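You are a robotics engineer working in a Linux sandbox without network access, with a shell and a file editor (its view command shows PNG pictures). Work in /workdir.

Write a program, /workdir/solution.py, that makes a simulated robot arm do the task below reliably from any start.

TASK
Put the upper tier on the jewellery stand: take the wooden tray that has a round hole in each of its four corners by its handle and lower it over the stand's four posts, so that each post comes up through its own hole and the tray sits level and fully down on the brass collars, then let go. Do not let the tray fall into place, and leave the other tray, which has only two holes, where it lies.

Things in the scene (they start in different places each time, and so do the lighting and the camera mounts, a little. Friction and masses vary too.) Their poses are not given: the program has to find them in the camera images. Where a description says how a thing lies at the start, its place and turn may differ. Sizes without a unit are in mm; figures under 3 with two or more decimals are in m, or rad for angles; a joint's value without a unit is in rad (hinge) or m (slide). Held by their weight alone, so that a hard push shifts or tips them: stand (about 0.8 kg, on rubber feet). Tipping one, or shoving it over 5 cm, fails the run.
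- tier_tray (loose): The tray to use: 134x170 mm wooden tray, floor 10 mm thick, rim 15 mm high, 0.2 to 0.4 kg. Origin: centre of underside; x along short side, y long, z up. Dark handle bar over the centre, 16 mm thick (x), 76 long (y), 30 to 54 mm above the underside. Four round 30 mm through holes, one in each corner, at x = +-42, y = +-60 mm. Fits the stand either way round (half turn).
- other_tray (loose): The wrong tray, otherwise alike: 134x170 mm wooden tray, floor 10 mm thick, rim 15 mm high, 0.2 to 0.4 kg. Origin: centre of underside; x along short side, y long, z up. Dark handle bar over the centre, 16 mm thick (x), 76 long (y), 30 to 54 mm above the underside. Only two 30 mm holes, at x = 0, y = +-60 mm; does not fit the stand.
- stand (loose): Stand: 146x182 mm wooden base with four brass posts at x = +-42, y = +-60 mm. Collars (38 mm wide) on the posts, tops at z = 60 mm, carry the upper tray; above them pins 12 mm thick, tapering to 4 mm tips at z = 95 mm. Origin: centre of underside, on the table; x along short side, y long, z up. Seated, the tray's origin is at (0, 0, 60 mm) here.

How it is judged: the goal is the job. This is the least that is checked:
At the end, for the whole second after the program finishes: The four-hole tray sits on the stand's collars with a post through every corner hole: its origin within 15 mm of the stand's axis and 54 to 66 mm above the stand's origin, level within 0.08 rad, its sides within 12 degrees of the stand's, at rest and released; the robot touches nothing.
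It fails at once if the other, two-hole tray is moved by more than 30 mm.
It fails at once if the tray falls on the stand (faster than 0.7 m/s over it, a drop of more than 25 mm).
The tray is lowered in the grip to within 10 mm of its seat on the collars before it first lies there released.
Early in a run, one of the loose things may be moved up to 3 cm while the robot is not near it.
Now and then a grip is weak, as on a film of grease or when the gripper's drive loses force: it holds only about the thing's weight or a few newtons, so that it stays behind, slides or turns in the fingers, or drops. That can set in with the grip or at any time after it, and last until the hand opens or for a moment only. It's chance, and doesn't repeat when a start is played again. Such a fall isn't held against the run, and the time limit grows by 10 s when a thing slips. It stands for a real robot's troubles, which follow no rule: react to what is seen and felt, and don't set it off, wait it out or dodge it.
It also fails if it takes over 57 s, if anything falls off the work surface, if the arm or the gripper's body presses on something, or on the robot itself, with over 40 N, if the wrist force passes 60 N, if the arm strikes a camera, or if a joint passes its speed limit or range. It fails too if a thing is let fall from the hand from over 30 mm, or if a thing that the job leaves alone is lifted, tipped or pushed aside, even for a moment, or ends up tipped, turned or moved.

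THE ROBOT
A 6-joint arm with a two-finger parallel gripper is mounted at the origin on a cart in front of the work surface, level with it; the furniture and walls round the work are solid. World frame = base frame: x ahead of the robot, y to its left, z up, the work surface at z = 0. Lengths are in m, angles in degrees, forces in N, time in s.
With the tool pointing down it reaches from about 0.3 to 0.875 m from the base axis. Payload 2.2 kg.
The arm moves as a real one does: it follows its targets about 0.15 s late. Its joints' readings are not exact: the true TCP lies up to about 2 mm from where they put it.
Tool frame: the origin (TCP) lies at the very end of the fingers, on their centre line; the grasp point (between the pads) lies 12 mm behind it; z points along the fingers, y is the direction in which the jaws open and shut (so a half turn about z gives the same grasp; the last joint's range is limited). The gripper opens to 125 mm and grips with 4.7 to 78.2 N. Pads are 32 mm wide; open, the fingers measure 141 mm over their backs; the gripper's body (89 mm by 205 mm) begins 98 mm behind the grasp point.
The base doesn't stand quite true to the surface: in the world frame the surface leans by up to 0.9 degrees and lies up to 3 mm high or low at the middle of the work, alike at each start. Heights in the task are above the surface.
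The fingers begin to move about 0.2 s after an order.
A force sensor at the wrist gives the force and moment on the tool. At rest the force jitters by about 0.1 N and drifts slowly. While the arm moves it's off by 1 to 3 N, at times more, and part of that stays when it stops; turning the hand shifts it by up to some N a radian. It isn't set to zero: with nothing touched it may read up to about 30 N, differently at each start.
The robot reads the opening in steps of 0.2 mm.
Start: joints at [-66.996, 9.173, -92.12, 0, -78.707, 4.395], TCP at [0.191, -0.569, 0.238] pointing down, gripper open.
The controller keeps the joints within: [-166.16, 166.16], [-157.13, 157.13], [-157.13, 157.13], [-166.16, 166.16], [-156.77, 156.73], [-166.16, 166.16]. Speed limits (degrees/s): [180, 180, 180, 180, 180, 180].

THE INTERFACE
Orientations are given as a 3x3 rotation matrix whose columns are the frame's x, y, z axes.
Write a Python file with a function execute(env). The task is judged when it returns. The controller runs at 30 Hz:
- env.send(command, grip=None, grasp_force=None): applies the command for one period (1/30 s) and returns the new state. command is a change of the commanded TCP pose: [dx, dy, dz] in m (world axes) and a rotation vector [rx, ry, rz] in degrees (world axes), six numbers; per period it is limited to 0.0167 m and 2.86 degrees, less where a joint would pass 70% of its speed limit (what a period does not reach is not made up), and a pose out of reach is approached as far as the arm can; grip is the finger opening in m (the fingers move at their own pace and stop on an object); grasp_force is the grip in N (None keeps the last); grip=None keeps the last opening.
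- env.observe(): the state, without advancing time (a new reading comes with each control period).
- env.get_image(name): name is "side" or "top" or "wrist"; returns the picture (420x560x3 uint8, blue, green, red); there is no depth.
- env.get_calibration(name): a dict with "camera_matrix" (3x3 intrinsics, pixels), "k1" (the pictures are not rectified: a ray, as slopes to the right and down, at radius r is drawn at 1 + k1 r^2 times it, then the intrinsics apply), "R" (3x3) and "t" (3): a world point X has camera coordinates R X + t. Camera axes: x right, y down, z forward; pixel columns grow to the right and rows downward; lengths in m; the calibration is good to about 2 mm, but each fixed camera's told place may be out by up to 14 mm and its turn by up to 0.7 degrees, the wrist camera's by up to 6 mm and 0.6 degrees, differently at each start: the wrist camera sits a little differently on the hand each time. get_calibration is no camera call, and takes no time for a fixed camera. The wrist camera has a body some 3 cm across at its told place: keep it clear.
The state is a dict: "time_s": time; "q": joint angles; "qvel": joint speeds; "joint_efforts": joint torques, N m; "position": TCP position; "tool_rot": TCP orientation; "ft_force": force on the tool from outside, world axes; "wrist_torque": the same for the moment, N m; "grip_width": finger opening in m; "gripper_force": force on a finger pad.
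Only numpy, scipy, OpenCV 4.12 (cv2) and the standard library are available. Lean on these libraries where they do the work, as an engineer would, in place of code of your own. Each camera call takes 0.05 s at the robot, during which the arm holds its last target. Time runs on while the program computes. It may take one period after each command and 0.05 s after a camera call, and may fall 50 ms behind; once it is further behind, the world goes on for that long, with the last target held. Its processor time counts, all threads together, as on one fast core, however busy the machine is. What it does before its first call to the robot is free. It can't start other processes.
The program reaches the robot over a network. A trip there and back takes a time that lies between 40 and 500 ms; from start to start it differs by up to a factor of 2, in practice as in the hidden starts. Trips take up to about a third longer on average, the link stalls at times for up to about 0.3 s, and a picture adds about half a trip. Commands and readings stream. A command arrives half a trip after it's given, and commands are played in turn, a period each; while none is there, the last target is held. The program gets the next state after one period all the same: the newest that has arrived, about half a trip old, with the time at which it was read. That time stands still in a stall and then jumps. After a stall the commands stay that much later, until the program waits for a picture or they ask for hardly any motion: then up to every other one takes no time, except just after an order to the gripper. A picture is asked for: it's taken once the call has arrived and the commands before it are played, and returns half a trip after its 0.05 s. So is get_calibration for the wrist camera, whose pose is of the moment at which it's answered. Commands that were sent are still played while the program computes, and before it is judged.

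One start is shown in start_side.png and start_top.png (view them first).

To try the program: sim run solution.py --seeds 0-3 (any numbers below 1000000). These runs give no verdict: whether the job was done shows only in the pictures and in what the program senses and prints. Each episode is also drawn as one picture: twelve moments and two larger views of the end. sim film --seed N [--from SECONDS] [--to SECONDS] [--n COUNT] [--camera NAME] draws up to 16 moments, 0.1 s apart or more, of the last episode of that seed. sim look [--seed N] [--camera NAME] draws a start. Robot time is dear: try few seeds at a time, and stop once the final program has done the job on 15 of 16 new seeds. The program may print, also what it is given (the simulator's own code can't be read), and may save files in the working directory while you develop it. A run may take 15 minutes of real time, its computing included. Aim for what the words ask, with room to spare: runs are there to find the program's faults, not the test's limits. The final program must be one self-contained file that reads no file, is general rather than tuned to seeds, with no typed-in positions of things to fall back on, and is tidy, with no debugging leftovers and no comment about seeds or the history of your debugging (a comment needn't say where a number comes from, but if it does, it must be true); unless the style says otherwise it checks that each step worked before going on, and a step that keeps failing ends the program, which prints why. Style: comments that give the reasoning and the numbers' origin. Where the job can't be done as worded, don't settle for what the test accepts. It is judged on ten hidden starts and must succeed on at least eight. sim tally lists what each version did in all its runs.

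View /workdir/start_side.png

View /workdir/start_top.png

```bash
cd /workdir; ls -la; sim --help; sim run --help; sim look --help; sim film --help; nproc; python3 -c "import cv2,scipy,numpy;print(cv2.__version__,scipy.__version__,numpy.__version__)"
```

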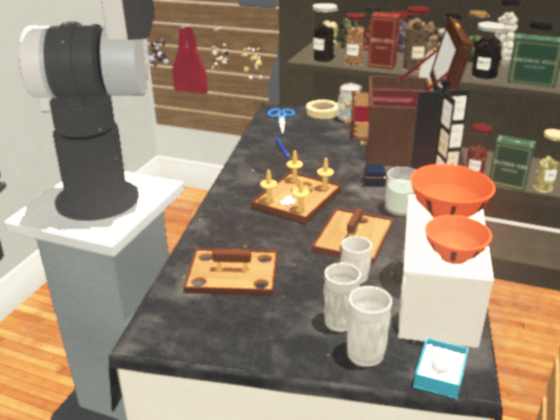

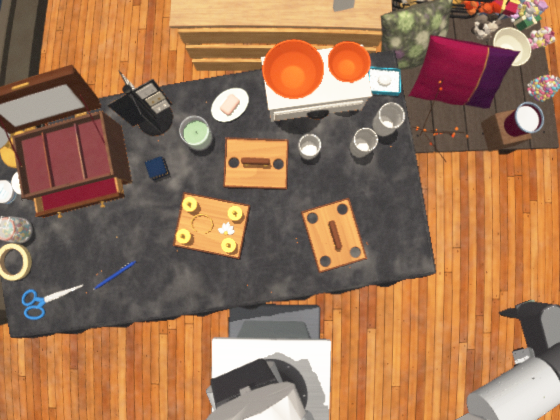

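```text
total 720
drwxr-xr-x  3 agent agent   4096 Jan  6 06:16 .
drwxr-xr-x 23 root  root    4096 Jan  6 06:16 ..
drwxr-xr-x  2 agent agent   4096 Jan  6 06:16 pics
-rw-r--r--  1 agent agent 357262 Jan  1  1970 start_side.png
-rw-r--r--  1 agent agent 362577 Jan  1  1970 start_top.png
usage: sim [-h] {run,look,film,tally} ...

positional arguments:
  {run,look,film,tally}

options:
  -h, --help            show this help message and exit
usage: sim run [-h] [--seeds SEEDS] [--film] program

positional arguments:
  program

options:
  -h, --help     show this help message and exit
  --seeds SEEDS
  --film
usage: sim look [-h] [--seed SEED] [--camera CAMERA]

options:
  -h, --help       show this help message and exit
  --seed SEED
  --camera CAMERA
usage: sim film [-h] [--seed SEED] [--from START] [--to STOP] [--n N]
                [--camera CAMERA]

options:
  -h, --help       show this help message and exit
  --seed SEED
  --from START
  --to STOP
  --n N
  --camera CAMERA
4
4.12.0 1.16.1 2.3.5
```

```bash
cd /workdir; for s in 1 2 3 4 5 6; do sim look --seed $s --camera top; done; sim look --seed 1 --camera wrist; sim look --seed 1; ls -la pics; sim tally
```

```text
picture: /workdir/pics/look_1.png
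picture: /workdir/pics/look_2.png
picture: /workdir/pics/look_3.png
picture: /workdir/pics/look_4.png
picture: /workdir/pics/look_5.png
picture: /workdir/pics/look_6.png
picture: /workdir/pics/look_7.png
picture: /workdir/pics/look_8.png
total 2872
drwxr-xr-x 2 agent agent   4096 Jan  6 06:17 .
drwxr-xr-x 3 agent agent   4096 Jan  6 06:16 ..
-rw-r--r-- 1 agent agent 363125 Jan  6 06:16 look_1.png
-rw-r--r-- 1 agent agent 371193 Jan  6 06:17 look_2.png
-rw-r--r-- 1 agent agent 362309 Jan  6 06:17 look_3.png
-rw-r--r-- 1 agent agent 369017 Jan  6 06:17 look_4.png
-rw-r--r-- 1 agent agent 370944 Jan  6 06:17 look_5.png
-rw-r--r-- 1 agent agent 361505 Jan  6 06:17 look_6.png
-rw-r--r-- 1 agent agent 348765 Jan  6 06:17 look_7.png
-rw-r--r-- 1 agent agent 366087 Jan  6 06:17 look_8.png
no runs yet
```

```bash
cd /workdir; python3 -c "
import cv2,numpy as np
im=[cv2.imread(f'pics/look_{i}.png') for i in range(1,9)]
print([i.shape for i in im])
cv2.imwrite('m.png',np.vstack([np.hstack(im[0:3]),np.hstack(im[3:6]),np.hstack(im[6:8]+[im[7]*0])]))"
```

View /workdir/m.png

```text
[(420, 560, 3), (420, 560, 3), (420, 560, 3), (420, 560, 3), (420, 560, 3), (420, 560, 3), (420, 560, 3), (420, 560, 3)]
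```

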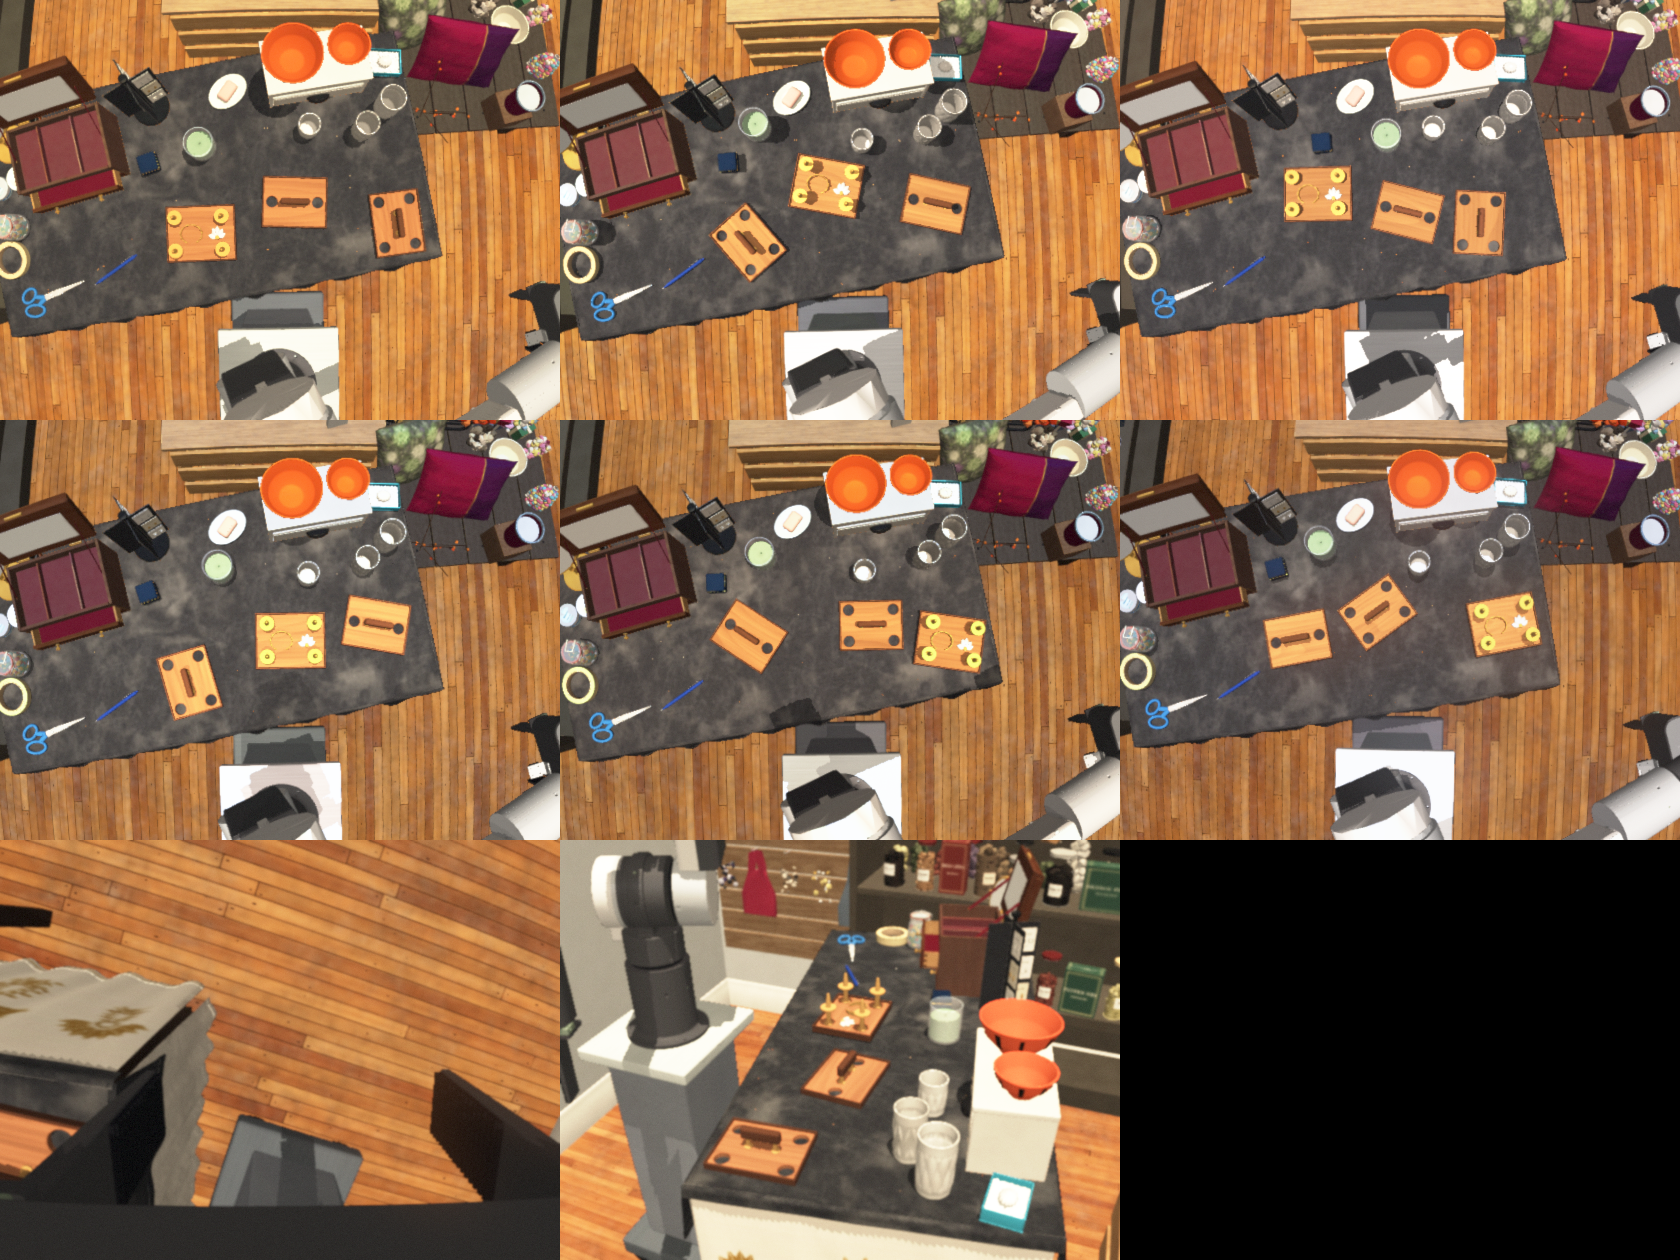

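```bash
cd /workdir; mkdir -p dev; cat > dev/probe.py <<'E'
import numpy as np, cv2, pickle
from scipy.spatial.transform import Rotation as Rot
np.set_printoptions(precision=4,suppress=True,linewidth=160)
def execute(env):
    s=env.observe(); print(s)
    log=[]
    def snap(n):
        t0=env.observe()['time_s']
        im=env.get_image(n); t1=env.observe()['time_s']; c=env.get_calibration(n); s=env.observe()
        print(n,t0,t1,s['time_s'],s['position'],s['q'],s['ft_force'])
        log.append((n,im,c,s)); return c,s
    for n in ('top','side','wrist'):
        c,s=snap(n); print(c); print('centre',-np.array(c['R']).T@c['t'])
    R=np.array(s['tool_rot']);p=np.array(s['position'])
    print('cam in tool',R.T@(-np.array(c['R']).T@c['t']-p)); print(R.T@np.array(c['R']).T)
    P=[p,R]
    def go(p1,R1,T):
        n=int(T*30); p0,R0=P; rv=Rot.from_matrix(R1@R0.T).as_rotvec(degrees=True)
        u=np.linspace(0,1,n+1); u=u*u*(3-2*u)
        for d in np.diff(u): s=env.send(np.r_[(np.array(p1)-p0)*d,rv*d])
        P[:]=[np.array(p1),R1]
        for i in range(15):
            s=env.send(np.zeros(6)); 
            if i%2==0: print('  ',round(s['time_s'],3),np.array(s['position'])-p1,s['ft_force'])
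    def down(a): return Rot.from_euler('z',a,degrees=True).as_matrix()@np.diag([1,-1,-1.])
    yaw0=np.degrees(np.arctan2(R[1,0],R[0,0])); print('yaw0',yaw0)
    go([.4,-.25,.25],down(yaw0+45),2); snap('wrist')
    go([.45,0,.25],down(yaw0+70),1.5); snap('wrist');snap('top');snap('side')
    go([.45,0.15,.18],down(yaw0+70),1.5); snap('wrist')
    go([.45,-.2,.16],down(yaw0+70),2); snap('wrist')
    pickle.dump(log,open('dev/probe.pkl','wb'))
E
sim run dev/probe.py --seeds 0
```

```text
seed 0: ran (12.01 s)
  peaks (forces smoothed over 0.04 s; joint_speed as a share of its limit): {'wrist_N': 1.84, 'joint_speed': 0.19}
  printed:
    {'time_s': 0.0, 'q': array([-66.9898,   9.1742, -92.7082,   0.1416, -78.6908,   4.392 ]), 'qvel': array([ 0.0801, -0.0133, -0.1729, -0.0228, -0.1585, -0.0086]), 'joint_efforts': array([ -0.2837, -44.1513,  30.1577,  -1.8751,  -0.1563,   0.0075]), 'position': array([ 0.1905, -0.5636,  0.2329]), 'tool_rot': array([[ 0.3188, -0.9478, -0.0017],
           [-0.9478, -0.3188,  0.0102],
           [-0.0102, -0.0016, -0.9999]]), 'ft_force': array([  3.7797,   7.3101, -12.2474]), 'wrist_torque': array([ 0.2384, -0.0117,  0.0676]), 'gripper_force': 0.0, 'grip_width': 0.12509499999999998}
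    top 0.0 0.1167 0.1167 [ 0.1904 -0.5636  0.2329] [-66.9922   9.1749 -92.7088   0.1392 -78.6898   4.3944] [  3.8068   7.2689 -12.1404]
    {'camera_matrix': array([[512.6545,   0.    , 280.3208],
           [  0.    , 512.6545, 214.5878],
           [  0.    ,   0.    ,   1.    ]]), 'k1': -0.19369394994849612, 'R': array([[-0.003 , -1.    , -0.0007],
           [-0.9981,  0.003 , -0.0618],
           [ 0.0618,  0.0005, -0.9981]]), 't': array([0.0143, 0.4837, 1.3274])}
    centre [0.4007 0.0122 1.3548]
    side 0.1167 0.2583 0.2583 [ 0.1904 -0.5636  0.2329] [-66.9933   9.1739 -92.7089   0.141  -78.6911   4.3942] [  3.6093   7.3942 -12.1869]
    {'camera_matrix': array([[615.4895,   0.    , 279.4001],
           [  0.    , 615.4895, 220.419 ],
           [  0.    ,   0.    ,   1.    ]]), 'k1': -0.07722177166704977, 'R': array([[ 0.9382,  0.3459, -0.0146],
           [ 0.1677, -0.4909, -0.855 ],
           [-0.3029,  0.7996, -0.5185]]), 't': array([-0.4209, -0.0452,  1.4754])}
    centre [ 0.8493 -1.0564  0.7202]
    wrist 0.2583 0.4417 0.5083 [ 0.1904 -0.5636  0.2329] [-66.9914   9.1733 -92.7105   0.1406 -78.6913   4.3933] [  3.6444   7.2688 -12.3267]
    {'camera_matrix': array([[465.4536,   0.    , 276.0973],
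           [  0.    , 465.4536, 204.8059],
           [  0.    ,   0.    ,   1.    ]]), 'k1': -0.12712936561845636, 'R': array([[-0.9476, -0.3194, -0.001 ],
           [-0.3112,  0.9225,  0.2285],
           [-0.0721,  0.2168, -0.9735]]), 't': array([0.0146, 0.5495, 0.5784])}
    centre [ 0.2265 -0.6276  0.4375]
    cam in tool [ 0.0702 -0.0141 -0.2054]
    [[ 0.0007 -0.9758 -0.2186]
     [ 1.      0.0005  0.0008]
     [-0.0006 -0.2186  0.9758]]
    yaw0 -71.41242392242286
       2.55 [-0.0032 -0.0118  0.0061] [ -1.0974   6.7565 -12.4146]
       2.608 [-0.0014 -0.0083  0.006 ] [ -1.3385   6.7808 -12.9297]
       2.683 [ 0.0001 -0.0061  0.006 ] [ -1.1964   6.6041 -12.4057]
       2.75 [ 0.0001 -0.0054  0.0054] [ -1.5598   6.6659 -12.8931]
       2.817 [ 0.     -0.0052  0.005 ] [ -1.4096   6.1454 -12.5407]
       2.883 [ 0.0001 -0.0053  0.005 ] [ -1.6601   5.9862 -12.4489]
       2.95 [ 0.0003 -0.0054  0.0052] [ -1.4544   6.2413 -12.3441]
       3.017 [ 0.0005 -0.0055  0.0053] [ -1.7047   5.8096 -12.1071]
    wrist 3.0167 3.175 3.225 [ 0.4009 -0.2553  0.2555] [ -26.8609   -9.6949 -109.1123   -0.0993  -80.0046   -0.4296] [ -1.4126   5.9858 -12.3845]
       4.758 [-0.0031 -0.0151  0.0054] [ -4.1563   4.3291 -12.0558]
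       4.833 [-0.0013 -0.0093  0.0055] [ -3.2886   4.7575 -12.6784]
       4.9 [-0.0003 -0.0066  0.0055] [ -3.2033   4.4671 -12.2648]
       4.958 [ 0.0001 -0.0059  0.0055] [ -3.5453   4.3096 -12.3577]
       5.025 [ 0.0004 -0.0057  0.0055] [ -3.6877   4.0817 -12.6748]
       5.1 [ 0.0006 -0.0057  0.0055] [ -3.82     3.9052 -12.6311]
       5.158 [ 0.0007 -0.0057  0.0056] [ -4.0076   3.8533 -12.6721]
       5.225 [ 0.0008 -0.0057  0.0056] [ -3.6404   3.8799 -12.4444]
    wrist 5.225 5.3833 5.4417 [ 0.451  -0.0054  0.2557] [   5.3077  -13.3316 -112.1995   -0.1742  -80.5678    6.7579] [ -3.9336   4.0062 -12.1139]
    top 5.4417 5.5917 5.5917 [ 0.4511 -0.0052  0.2556] [   5.3309  -13.3264 -112.1964   -0.1744  -80.5631    6.7579] [ -3.9632   3.9844 -12.4232]
    side 5.5917 5.7167 5.7167 [ 0.451  -0.0052  0.2556] [   5.3398  -13.3246 -112.1991   -0.1732  -80.5622    6.7584] [ -3.6975   4.0326 -12.4974]
       7.25 [ 0.0004 -0.012   0.008 ] [ -3.8871   4.781  -13.2741]
       7.317 [ 0.0002 -0.0087  0.0063] [ -3.3555   4.6784 -12.5452]
       7.383 [ 0.0001 -0.0069  0.0053] [ -3.6901   4.3378 -12.4129]
       7.458 [ 0.0002 -0.0062  0.005 ] [ -3.7353   4.2445 -12.3846]
       7.517 [ 0.0004 -0.0059  0.0051] [ -3.5143   3.9583 -12.4829]
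       7.592 [ 0.0009 -0.0057  0.0054] [ -3.4656   4.0167 -12.4148]
       7.658 [ 0.001  -0.0056  0.0056] [ -3.5187   4.1225 -12.3746]
       7.725 [ 0.0011 -0.0055  0.0057] [ -3.6989   4.0364 -12.4376]
    wrist 7.725 7.875 7.9417 [0.4511 0.1447 0.1856] [  23.6377   -7.3912 -114.6707   -0.3598  -72.2385   25.1493] [ -3.4847   4.2041 -12.3267]
       9.975 [-0.0002  0.0074  0.0058] [ -4.9445   4.0677 -12.6804]
       10.042 [0.0002 0.0017 0.0056] [ -3.6489   4.0895 -12.717 ]
       10.108 [ 0.0004 -0.0021  0.0055] [ -3.3878   3.1588 -12.4685]
       10.175 [ 0.0006 -0.0038  0.0054] [ -3.582    3.9606 -12.321 ]
       10.25 [ 0.0008 -0.0043  0.0055] [ -3.9815   4.0142 -12.2845]
       10.308 [ 0.001  -0.0044  0.0056] [ -3.5823   3.7567 -12.5233]
       10.375 [ 0.0011 -0.0045  0.0057] [ -3.5024   3.9699 -12.2629]
       10.442 [ 0.0012 -0.0045  0.0057] [ -3.6305   4.2446 -12.177 ]
    wrist 10.4417 10.6 10.675 [ 0.4511 -0.2048  0.1656] [ -19.1719   -3.2586 -113.0011    0.0992  -69.6723  -17.8434] [ -3.584    4.0552 -12.1425]
seed 0 drawn, picture: /workdir/pics/film_1_0.png
1 run
```

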